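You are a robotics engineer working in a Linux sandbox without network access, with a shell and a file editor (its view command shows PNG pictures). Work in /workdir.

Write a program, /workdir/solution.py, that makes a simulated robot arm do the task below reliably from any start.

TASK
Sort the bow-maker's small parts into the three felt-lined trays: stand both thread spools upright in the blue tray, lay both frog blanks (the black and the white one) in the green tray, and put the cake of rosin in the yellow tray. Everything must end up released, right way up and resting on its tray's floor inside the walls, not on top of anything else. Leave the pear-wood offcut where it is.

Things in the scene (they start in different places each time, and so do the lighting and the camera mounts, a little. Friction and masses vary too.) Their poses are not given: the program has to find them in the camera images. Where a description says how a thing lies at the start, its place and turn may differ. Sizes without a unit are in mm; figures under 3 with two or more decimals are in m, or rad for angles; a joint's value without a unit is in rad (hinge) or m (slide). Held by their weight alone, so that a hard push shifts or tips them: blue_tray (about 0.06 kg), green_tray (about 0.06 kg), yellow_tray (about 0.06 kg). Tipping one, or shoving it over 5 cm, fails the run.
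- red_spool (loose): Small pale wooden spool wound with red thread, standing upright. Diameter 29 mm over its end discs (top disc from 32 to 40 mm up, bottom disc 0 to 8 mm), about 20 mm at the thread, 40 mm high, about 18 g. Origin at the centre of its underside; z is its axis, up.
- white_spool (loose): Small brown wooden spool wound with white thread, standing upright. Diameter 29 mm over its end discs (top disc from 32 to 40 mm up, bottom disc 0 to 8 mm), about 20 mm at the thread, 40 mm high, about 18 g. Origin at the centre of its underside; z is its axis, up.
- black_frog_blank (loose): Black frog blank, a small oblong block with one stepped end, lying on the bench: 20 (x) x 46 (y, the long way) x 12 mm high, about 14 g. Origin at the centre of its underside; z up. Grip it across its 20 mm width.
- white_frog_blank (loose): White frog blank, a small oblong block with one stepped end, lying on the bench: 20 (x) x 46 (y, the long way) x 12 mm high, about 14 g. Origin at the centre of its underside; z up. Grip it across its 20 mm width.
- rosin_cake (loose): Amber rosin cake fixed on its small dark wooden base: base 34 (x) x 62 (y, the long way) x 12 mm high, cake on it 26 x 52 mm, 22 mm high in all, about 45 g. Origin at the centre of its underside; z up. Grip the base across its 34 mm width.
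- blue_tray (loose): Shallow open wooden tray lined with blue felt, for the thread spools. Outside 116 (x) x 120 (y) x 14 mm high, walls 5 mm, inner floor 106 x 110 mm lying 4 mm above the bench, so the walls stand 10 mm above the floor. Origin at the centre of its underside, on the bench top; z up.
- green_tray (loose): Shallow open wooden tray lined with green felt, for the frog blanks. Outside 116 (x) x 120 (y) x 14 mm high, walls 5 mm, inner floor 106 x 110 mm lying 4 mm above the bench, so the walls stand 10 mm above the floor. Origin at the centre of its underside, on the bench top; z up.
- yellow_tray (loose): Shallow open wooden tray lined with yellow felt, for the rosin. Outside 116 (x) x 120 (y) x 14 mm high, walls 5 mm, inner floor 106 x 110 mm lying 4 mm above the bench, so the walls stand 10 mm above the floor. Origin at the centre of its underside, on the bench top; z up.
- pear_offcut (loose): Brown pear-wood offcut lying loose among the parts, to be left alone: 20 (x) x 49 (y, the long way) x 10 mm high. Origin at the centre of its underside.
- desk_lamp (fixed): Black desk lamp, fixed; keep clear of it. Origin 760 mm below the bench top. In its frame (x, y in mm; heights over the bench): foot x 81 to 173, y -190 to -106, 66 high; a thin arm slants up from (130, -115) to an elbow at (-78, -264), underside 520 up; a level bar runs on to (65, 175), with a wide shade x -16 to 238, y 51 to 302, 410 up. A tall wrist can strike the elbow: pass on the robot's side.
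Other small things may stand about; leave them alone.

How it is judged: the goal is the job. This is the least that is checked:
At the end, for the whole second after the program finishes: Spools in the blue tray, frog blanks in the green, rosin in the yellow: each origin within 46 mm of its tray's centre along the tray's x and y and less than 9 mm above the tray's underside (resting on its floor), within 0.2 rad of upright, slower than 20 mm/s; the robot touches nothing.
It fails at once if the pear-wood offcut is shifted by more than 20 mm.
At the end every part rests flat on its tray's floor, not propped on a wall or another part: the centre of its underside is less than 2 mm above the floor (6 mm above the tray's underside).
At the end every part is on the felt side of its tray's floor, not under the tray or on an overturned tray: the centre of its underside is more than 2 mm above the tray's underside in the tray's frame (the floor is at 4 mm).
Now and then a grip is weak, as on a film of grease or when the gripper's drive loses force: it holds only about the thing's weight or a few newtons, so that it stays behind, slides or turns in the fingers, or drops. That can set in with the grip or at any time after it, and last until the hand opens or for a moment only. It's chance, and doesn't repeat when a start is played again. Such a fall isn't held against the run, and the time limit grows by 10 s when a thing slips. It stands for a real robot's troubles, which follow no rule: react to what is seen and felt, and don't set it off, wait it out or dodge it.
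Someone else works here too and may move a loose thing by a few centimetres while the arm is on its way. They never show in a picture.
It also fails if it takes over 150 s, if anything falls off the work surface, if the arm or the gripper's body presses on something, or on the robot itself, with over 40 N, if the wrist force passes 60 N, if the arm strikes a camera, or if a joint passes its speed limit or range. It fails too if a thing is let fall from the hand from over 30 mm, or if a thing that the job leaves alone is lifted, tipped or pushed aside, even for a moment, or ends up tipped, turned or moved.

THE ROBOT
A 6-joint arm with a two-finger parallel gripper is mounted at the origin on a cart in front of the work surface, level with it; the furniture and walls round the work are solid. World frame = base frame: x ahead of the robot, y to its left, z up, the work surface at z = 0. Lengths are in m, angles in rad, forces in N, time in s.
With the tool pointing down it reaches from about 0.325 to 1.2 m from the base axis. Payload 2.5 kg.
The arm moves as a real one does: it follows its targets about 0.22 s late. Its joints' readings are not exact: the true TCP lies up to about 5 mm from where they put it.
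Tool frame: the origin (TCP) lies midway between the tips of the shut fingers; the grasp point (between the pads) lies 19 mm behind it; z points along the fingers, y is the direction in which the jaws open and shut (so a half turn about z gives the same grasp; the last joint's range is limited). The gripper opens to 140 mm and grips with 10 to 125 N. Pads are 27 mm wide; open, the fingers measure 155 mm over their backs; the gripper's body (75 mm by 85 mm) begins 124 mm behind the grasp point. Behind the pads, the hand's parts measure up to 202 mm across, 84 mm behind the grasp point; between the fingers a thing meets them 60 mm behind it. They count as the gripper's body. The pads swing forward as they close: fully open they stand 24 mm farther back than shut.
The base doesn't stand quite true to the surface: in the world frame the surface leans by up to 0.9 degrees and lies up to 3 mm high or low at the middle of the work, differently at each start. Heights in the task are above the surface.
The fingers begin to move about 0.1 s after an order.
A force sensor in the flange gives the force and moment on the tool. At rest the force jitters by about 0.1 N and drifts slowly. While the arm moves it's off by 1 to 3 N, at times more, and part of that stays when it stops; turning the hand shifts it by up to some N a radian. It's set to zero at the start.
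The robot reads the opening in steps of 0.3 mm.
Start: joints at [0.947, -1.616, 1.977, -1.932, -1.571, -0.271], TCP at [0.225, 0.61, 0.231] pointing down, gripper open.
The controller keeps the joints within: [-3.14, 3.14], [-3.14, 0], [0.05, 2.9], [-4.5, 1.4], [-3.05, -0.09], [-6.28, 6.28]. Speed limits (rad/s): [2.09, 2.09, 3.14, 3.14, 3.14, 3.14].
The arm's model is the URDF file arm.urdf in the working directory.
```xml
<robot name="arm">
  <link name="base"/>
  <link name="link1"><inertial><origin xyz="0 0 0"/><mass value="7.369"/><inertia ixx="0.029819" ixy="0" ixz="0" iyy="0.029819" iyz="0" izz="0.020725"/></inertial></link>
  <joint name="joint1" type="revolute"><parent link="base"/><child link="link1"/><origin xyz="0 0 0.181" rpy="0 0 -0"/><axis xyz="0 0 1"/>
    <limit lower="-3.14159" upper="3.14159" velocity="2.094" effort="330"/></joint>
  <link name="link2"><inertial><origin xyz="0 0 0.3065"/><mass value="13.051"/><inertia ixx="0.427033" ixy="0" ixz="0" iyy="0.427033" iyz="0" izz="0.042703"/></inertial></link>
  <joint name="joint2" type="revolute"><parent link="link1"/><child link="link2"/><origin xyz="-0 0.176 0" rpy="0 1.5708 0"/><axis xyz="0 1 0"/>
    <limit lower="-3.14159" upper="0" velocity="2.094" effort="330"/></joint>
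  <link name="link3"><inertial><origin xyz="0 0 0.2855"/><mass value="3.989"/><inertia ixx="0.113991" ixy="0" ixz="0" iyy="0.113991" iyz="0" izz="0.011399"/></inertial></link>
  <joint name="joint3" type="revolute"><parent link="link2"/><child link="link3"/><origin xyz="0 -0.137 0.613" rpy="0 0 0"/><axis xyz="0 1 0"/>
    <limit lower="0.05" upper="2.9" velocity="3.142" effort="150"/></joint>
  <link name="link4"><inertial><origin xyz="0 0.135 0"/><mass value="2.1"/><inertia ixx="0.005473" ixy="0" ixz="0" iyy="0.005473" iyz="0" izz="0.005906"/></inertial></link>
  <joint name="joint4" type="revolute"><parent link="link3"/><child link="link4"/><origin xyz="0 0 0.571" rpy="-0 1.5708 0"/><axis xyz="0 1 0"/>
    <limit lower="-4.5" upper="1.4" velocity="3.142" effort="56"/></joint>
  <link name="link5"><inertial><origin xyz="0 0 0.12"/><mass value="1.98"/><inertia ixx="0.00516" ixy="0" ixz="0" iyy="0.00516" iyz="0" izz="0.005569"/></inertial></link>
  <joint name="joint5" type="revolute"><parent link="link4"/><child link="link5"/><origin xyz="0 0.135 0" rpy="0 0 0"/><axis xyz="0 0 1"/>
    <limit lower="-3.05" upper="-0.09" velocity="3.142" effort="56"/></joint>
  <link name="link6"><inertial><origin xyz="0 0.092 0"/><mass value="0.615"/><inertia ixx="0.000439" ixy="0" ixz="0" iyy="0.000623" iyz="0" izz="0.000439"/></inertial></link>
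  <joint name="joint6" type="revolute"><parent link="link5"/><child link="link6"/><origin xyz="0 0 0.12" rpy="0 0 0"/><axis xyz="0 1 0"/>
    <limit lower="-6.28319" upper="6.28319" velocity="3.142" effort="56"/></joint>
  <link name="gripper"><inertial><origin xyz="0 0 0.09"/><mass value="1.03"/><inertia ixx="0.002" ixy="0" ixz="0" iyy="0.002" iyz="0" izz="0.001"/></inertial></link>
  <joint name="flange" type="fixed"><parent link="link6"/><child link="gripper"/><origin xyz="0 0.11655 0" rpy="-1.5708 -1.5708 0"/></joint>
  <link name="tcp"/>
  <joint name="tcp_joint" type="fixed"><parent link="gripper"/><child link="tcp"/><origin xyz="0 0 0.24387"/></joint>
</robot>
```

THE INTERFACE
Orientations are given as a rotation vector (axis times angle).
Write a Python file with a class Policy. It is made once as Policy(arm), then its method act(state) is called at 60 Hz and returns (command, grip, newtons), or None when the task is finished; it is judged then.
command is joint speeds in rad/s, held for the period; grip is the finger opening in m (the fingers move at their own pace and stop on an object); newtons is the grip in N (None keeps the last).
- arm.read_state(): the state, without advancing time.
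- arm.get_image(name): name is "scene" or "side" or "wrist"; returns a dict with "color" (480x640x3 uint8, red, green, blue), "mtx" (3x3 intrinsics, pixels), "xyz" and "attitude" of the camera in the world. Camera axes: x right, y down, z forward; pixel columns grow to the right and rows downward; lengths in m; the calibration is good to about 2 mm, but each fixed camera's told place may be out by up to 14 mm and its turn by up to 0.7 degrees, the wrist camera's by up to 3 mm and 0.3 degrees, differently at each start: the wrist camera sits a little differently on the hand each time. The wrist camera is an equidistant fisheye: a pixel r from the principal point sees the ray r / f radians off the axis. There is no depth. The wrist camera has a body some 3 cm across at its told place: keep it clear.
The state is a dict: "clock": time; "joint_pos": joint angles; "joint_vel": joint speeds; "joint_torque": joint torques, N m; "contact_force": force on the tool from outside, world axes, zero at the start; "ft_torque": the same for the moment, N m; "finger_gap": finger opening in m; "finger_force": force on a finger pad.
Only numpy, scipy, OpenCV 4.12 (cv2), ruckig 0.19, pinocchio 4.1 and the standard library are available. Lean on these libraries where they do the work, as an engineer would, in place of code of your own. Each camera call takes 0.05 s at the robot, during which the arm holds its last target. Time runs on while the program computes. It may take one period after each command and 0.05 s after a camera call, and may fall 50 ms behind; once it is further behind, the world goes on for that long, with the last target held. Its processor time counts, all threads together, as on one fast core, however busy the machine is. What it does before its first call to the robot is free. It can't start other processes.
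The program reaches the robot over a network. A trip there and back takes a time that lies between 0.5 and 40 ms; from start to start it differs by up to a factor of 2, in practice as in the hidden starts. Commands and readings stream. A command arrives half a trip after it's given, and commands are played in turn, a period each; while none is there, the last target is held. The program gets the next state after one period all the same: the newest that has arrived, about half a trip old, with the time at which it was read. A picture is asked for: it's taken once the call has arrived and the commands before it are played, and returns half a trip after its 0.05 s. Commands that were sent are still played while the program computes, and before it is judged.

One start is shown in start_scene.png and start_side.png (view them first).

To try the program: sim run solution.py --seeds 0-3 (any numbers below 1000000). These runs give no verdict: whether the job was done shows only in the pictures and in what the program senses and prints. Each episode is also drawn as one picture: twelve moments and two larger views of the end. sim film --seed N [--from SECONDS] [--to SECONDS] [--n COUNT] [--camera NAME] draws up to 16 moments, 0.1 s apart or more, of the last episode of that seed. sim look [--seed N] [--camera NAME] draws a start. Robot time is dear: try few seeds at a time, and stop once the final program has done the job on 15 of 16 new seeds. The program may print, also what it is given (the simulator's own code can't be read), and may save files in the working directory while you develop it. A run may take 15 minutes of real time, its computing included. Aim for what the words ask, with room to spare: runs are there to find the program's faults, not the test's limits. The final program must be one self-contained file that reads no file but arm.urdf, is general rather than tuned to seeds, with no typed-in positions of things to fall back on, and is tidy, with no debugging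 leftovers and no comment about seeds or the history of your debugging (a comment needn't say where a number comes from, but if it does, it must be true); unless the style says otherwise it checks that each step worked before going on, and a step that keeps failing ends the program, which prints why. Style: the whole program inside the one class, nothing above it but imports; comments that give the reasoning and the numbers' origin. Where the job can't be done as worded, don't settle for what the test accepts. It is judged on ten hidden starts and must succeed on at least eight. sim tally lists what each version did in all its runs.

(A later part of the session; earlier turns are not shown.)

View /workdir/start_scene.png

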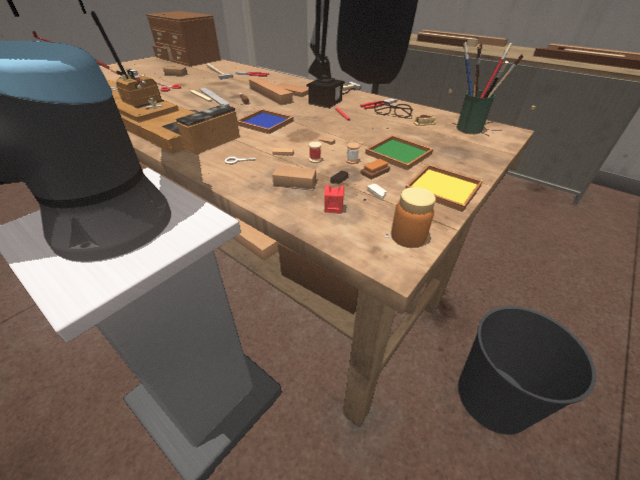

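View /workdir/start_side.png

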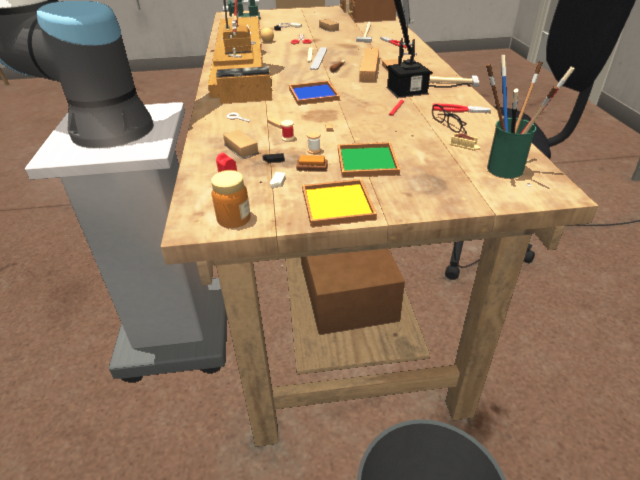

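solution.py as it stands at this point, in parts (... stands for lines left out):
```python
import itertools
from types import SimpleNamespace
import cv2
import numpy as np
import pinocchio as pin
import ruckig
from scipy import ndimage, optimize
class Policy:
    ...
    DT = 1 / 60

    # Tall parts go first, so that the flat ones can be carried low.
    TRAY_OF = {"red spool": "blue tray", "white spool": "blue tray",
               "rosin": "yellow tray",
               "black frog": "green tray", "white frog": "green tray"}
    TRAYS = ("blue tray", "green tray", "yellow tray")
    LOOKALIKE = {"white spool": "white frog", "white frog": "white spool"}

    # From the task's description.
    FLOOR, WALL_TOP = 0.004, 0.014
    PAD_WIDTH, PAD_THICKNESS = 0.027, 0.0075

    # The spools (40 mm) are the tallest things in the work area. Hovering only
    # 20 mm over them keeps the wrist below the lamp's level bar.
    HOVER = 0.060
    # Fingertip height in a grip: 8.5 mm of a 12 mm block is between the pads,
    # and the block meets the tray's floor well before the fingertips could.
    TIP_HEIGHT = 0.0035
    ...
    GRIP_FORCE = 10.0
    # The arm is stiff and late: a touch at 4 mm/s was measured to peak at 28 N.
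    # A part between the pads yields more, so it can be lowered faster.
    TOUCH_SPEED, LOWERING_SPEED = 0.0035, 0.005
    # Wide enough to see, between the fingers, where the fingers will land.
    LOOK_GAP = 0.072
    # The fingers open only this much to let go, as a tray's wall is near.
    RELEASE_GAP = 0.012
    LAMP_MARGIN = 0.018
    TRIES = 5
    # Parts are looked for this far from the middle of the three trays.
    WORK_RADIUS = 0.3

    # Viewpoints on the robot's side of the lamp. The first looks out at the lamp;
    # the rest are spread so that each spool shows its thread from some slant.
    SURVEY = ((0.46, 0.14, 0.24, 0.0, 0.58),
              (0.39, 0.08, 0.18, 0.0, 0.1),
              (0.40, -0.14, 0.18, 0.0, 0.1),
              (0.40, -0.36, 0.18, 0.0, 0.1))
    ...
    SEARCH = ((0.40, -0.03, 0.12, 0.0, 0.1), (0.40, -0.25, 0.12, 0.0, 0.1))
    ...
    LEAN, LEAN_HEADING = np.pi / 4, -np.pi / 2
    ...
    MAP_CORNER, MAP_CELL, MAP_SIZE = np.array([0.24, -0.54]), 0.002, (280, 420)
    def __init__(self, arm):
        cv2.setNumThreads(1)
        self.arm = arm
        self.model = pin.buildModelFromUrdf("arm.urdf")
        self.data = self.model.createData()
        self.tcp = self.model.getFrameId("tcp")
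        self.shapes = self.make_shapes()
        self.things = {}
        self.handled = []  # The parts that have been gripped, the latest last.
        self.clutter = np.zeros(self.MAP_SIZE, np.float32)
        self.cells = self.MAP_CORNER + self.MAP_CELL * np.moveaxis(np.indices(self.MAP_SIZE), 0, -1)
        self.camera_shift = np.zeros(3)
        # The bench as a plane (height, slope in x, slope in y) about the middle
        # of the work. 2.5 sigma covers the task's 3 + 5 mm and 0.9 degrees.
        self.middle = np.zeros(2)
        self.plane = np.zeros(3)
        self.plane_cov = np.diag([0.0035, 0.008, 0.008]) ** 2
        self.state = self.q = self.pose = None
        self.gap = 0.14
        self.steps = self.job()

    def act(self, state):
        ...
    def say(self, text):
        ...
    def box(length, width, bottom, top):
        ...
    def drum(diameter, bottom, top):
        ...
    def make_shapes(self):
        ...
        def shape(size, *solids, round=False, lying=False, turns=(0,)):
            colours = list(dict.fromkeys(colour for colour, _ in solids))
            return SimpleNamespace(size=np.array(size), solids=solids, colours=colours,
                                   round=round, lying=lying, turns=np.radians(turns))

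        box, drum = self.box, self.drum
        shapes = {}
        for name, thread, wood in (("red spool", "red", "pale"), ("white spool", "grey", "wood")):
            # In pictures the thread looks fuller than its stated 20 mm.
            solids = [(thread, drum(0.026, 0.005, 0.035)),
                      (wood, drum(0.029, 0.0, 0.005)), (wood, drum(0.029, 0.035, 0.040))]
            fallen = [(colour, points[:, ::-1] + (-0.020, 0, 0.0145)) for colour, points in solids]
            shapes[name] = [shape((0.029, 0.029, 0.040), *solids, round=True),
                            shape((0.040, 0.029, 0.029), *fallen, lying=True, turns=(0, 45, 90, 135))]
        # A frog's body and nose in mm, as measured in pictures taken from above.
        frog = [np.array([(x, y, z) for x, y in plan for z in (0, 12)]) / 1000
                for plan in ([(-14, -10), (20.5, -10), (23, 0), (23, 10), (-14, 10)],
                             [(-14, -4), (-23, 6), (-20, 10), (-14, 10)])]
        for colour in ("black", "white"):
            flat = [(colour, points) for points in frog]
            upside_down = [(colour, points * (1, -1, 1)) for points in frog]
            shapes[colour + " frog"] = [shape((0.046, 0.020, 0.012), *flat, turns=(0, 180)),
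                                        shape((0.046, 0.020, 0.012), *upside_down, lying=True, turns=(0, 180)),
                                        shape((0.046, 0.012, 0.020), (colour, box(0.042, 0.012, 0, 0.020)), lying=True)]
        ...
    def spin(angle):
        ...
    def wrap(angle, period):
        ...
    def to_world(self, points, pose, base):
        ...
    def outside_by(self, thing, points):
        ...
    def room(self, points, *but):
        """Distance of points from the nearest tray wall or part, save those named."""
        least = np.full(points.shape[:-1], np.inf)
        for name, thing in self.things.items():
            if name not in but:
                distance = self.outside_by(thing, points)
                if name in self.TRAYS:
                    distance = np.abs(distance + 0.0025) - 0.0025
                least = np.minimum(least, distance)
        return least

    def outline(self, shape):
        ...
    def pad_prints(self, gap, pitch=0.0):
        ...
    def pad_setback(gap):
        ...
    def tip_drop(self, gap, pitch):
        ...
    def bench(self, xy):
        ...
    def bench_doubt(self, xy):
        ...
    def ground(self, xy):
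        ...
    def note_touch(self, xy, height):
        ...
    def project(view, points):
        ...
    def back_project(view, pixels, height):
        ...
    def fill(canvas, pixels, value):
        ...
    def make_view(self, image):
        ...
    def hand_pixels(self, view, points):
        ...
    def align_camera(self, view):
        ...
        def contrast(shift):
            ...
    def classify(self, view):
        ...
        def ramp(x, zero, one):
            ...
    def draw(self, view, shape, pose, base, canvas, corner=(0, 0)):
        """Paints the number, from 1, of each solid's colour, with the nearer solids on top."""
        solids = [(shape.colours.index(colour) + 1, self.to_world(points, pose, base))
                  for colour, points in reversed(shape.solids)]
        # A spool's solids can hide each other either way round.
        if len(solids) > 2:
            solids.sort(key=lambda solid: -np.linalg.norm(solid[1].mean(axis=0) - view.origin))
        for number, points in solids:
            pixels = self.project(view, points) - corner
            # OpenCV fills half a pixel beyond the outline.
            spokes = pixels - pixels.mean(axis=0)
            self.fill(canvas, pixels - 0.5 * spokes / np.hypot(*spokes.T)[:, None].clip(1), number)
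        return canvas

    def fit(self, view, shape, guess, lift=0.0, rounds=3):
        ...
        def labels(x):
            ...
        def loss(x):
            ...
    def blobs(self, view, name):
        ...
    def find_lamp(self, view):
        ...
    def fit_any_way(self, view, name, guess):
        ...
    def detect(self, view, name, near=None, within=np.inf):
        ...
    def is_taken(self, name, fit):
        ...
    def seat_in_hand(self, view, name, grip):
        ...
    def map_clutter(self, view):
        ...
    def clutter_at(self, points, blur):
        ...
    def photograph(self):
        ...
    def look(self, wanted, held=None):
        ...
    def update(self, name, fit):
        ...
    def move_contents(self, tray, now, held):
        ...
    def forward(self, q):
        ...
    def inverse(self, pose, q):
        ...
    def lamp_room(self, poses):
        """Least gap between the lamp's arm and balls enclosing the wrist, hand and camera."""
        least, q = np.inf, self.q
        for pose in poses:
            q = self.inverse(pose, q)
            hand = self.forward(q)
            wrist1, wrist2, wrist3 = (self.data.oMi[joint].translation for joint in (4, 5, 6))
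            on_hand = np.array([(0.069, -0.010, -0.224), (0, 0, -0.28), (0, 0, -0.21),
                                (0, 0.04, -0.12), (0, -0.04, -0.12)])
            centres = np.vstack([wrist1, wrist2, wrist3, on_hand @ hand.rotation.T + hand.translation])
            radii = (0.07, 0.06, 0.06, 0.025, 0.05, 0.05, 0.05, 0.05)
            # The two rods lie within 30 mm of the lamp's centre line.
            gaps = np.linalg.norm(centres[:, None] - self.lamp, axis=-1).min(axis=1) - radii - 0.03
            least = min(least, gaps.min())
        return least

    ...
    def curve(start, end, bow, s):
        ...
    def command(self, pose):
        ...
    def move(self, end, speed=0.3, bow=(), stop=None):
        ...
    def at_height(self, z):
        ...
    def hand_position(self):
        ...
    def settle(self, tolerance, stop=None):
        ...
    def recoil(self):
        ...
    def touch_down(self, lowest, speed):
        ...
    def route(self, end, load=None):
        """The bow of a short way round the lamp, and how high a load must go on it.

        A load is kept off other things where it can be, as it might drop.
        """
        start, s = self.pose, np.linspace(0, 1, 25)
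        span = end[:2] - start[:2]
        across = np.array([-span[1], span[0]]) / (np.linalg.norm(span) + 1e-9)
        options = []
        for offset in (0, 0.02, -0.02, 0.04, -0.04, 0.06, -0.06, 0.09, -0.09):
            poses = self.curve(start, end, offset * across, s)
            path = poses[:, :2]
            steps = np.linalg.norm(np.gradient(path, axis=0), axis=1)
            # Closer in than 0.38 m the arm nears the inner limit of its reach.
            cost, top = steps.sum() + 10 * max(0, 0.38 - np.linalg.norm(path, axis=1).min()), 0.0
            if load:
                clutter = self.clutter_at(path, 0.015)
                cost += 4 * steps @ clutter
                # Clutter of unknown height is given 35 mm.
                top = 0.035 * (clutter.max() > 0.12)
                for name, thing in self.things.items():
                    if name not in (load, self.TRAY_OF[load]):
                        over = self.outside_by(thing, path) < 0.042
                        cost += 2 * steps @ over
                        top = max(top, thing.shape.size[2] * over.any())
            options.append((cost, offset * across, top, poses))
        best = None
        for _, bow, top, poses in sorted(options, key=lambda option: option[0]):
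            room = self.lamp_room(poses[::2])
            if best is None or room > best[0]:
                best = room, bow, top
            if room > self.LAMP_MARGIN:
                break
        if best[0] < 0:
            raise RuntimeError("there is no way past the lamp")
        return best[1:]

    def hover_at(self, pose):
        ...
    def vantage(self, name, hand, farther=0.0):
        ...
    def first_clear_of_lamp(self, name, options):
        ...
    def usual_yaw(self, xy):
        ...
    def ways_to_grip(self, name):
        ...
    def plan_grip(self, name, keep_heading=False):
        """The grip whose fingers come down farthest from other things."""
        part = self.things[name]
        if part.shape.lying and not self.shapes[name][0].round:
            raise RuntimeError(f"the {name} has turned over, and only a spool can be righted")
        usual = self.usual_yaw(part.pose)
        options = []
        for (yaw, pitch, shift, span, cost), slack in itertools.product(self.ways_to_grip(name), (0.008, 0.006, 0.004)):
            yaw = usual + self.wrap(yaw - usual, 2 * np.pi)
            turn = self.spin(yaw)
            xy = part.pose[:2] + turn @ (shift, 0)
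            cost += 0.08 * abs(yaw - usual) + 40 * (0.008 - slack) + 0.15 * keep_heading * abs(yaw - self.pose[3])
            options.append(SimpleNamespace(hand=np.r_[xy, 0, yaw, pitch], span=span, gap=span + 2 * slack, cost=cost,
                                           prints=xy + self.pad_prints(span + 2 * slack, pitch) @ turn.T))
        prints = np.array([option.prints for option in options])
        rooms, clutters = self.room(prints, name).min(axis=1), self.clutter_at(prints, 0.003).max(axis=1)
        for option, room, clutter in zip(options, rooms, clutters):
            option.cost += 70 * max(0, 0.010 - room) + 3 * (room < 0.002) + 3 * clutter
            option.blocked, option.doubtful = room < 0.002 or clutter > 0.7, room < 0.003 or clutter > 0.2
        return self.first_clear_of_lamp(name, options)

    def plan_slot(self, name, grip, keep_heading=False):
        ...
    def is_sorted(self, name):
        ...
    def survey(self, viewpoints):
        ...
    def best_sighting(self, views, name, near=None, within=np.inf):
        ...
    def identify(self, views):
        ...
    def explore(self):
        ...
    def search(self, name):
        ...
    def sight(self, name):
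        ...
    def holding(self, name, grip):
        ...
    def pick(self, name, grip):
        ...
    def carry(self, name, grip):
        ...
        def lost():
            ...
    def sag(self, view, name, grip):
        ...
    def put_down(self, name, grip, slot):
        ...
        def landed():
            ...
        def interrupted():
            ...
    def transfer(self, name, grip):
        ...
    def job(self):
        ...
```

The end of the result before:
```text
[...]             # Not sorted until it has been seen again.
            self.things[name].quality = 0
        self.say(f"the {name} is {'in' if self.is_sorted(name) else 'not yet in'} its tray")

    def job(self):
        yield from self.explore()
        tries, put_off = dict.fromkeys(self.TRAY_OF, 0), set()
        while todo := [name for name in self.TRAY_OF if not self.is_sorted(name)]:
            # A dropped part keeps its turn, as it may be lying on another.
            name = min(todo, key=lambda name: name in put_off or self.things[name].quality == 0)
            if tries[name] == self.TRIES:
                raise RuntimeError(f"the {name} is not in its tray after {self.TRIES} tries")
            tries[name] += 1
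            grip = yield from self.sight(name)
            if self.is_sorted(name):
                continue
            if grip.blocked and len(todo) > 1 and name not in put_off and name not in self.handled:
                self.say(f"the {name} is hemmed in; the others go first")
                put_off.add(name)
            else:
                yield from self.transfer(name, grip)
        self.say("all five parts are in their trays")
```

```bash
cd /workdir && cat > dev/e13.py <<'EOF'
p='solution.py'
s=open(p).read()
def rep(a,b):
    global s
    assert s.count(a)==1,(s.count(a),a)
    s=s.replace(a,b)
rep('''    LOOKALIKE = {''','''    # White thread and the white frog are near in colour: each is tried as the other.
    LOOKALIKE = {''')
rep('''    FLOOR, WALL_TOP = 0.004, 0.014
''','''    FLOOR, WALL_TOP, WALL = 0.004, 0.014, 0.005
''')
rep('''np.abs(distance + 0.0025) - 0.0025''','''np.abs(distance + self.WALL / 2) - self.WALL / 2''')
rep('''    LAMP_MARGIN = 0.018
    TRIES = 5
''','''    # The lamp is placed from its foot, so its elbow may be out by a centimetre or so.
    LAMP_MARGIN = 0.018
    # A try takes about 13 s; more at one part would not fit in the time limit.
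    TRIES = 5
''')
rep('''        self.things = {}
''','''        self.things = {}  # The latest fit of each tray and part.
        self.lamp = None  # Points along the lamp's arm.
''')
rep('''        # A spool's solids can hide each other either way round.
''','''        # The first solid is the upper one, save in shapes of three, which need sorting.
''')
rep('''            on_hand = np.array([(0.069''','''            # In the tool frame: the camera, the flange, the body and the two finger linkages.
            on_hand = np.array([(0.069''')
rep('''        usual = self.usual_yaw(part.pose)
        options = []
''','''        usual = self.usual_yaw(part.pose)
        options = []
        # The costs rank a clear landing (3) over an awkward grip (1 to 2) over a
        # narrow opening or an unusual heading (under 0.3).
''')
rep('''        options = []
        for yaw, dx, dy in''','''        options = []
        # Costs are in metres of room; more than 15 mm of room is worth nothing.
        for yaw, dx, dy in''')
rep('''            if load:
                clutter =''','''            if load:
                # Path over a thing counts three times its length, over clutter five.
                clutter =''')
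# long lines
rep('''                                        shape((0.046, 0.012, 0.020), (colour, box(0.042, 0.012, 0, 0.020)), lying=True)]''',
    '''                                        shape((0.046, 0.012, 0.020), on_side, lying=True)]''')
rep('''            shapes[colour + " frog"] =''','''            on_side = (colour, box(0.042, 0.012, 0, 0.020))
            shapes[colour + " frog"] =''')
open(p,'w').write(s)
EOF
cp solution.py dev/sol_before_e13.py; python3 dev/e13.py; awk 'length>120{print NR": "length": "$0}' solution.py
```

```text
377: 121:             self.fill(hidden, self.hand_pixels(view, [(x, side * y, z) for x in (-depth, depth) for y, z in profile]), 1)
484: 121:         return max(filter(None, fits), key=lambda fit: fit.score - 0.08 * abs(fit.score) * fit.shape.lying, default=None)
508: 125:             for other in self.TRAY_OF if other != name and other in self.things and self.things[other].quality > fit.quality)
578: 124:                     part.pose = np.r_[now.pose[:2] + self.spin(turn) @ (part.pose[:2] - tray.pose[:2]), part.pose[2] + turn]
594: 121:                 if (self.model.lowerPositionLimit + 0.03 < q).all() and (q < self.model.upperPositionLimit - 0.03).all():
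```

```bash
cd /workdir && cat > dev/e14.py <<'EOF'
p='solution.py'
s=open(p).read()
def rep(a,b):
    global s
    assert s.count(a)==1,(s.count(a),a)
    s=s.replace(a,b)
rep('''            self.fill(hidden, self.hand_pixels(view, [(x, side * y, z) for x in (-depth, depth) for y, z in profile]), 1)
''','''            corners = [(x, side * y, z) for x in (-depth, depth) for y, z in profile]
            self.fill(hidden, self.hand_pixels(view, corners), 1)
''')
rep('''        return max(filter(None, fits), key=lambda fit: fit.score - 0.08 * abs(fit.score) * fit.shape.lying, default=None)''',
'''        return max(filter(None, fits), default=None,
                   key=lambda fit: fit.score - 0.08 * abs(fit.score) * fit.shape.lying)''')
rep('''            for other in self.TRAY_OF if other != name and other in self.things and self.things[other].quality > fit.quality)''',
'''            for other in self.TRAY_OF
            if other != name and other in self.things and self.things[other].quality > fit.quality)''')
rep('''                    part.pose = np.r_[now.pose[:2] + self.spin(turn) @ (part.pose[:2] - tray.pose[:2]), part.pose[2] + turn]''',
'''                    xy = now.pose[:2] + self.spin(turn) @ (part.pose[:2] - tray.pose[:2])
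                    part.pose = np.r_[xy, part.pose[2] + turn]''')
rep('''                if (self.model.lowerPositionLimit + 0.03 < q).all() and (q < self.model.upperPositionLimit - 0.03).all():''',
'''                if np.minimum(q - self.model.lowerPositionLimit, self.model.upperPositionLimit - q).min() > 0.03:''')
open(p,'w').write(s)
EOF
python3 dev/e14.py; python3 -m pyflakes solution.py 2>/dev/null; python3 -c "import ast;ast.parse(open('solution.py').read())" && md5sum solution.py && time sim run solution.py --seeds 100-103
```

```text
d5ed3ff3ca856861f9edac9f632b6028  solution.py
seed 100: ran (81.79 s, 0.94 s of it while the program computed)
  peaks (forces smoothed over 0.04 s; joint_speed as a share of its limit): {'wrist_N': 20.81, 'joint_speed': 0.56}
  printed:
      23.8 s  the red spool is in its tray
      36.6 s  the white spool is in its tray
      53.8 s  the rosin is in its tray
      68.0 s  the black frog is in its tray
      80.3 s  the white frog is in its tray
      80.3 s  all five parts are in their trays
seed 101: ran (81.78 s, 1.02 s of it while the program computed)
  peaks (forces smoothed over 0.04 s; joint_speed as a share of its limit): {'wrist_N': 22.18, 'joint_speed': 0.56}
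  printed:
      23.8 s  the red spool is in its tray
      40.4 s  the white spool is in its tray
      52.1 s  the rosin is in its tray
      66.3 s  the black frog is in its tray
      80.4 s  the white frog is in its tray
      80.4 s  all five parts are in their trays
seed 102: ran (86.56 s, 1.09 s of it while the program computed)
  peaks (forces smoothed over 0.04 s; joint_speed as a share of its limit): {'wrist_N': 24.16, 'joint_speed': 0.56}; upsets: ['red_spool was moved 26 mm at 3.9 s']
  printed:
      29.7 s  the red spool is in its tray
      46.4 s  the white spool is in its tray
      61.3 s  the rosin is in its tray
      72.8 s  the black frog is in its tray
      85.0 s  the white frog is in its tray
      85.0 s  all five parts are in their trays
seed 103: ran (87.05 s, 1.36 s of it while the program computed)
  peaks (forces smoothed over 0.04 s; joint_speed as a share of its limit): {'wrist_N': 19.79, 'joint_speed': 0.56}; upsets: ['red_spool was moved 18 mm at 5.2 s']
  printed:
      26.0 s  the red spool is in its tray
      39.0 s  the white spool is in its tray
      56.0 s  the rosin is not yet in its tray
      70.7 s  the black frog is in its tray
      82.5 s  the white frog is in its tray
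      85.7 s  all five parts are in their trays
seed 100 drawn, picture: /workdir/pics/film_35_100.png
seed 101 drawn, picture: /workdir/pics/film_35_101.png
seed 102 drawn, picture: /workdir/pics/film_35_102.png
seed 103 drawn, picture: /workdir/pics/film_35_103.png
4 run

real	6m23.043s
user	0m0.086s
sys	0m0.033s
```

View /workdir/pics/film_35_100.png

View /workdir/pics/film_35_101.png

View /workdir/pics/film_35_102.png

View /workdir/pics/film_35_103.png

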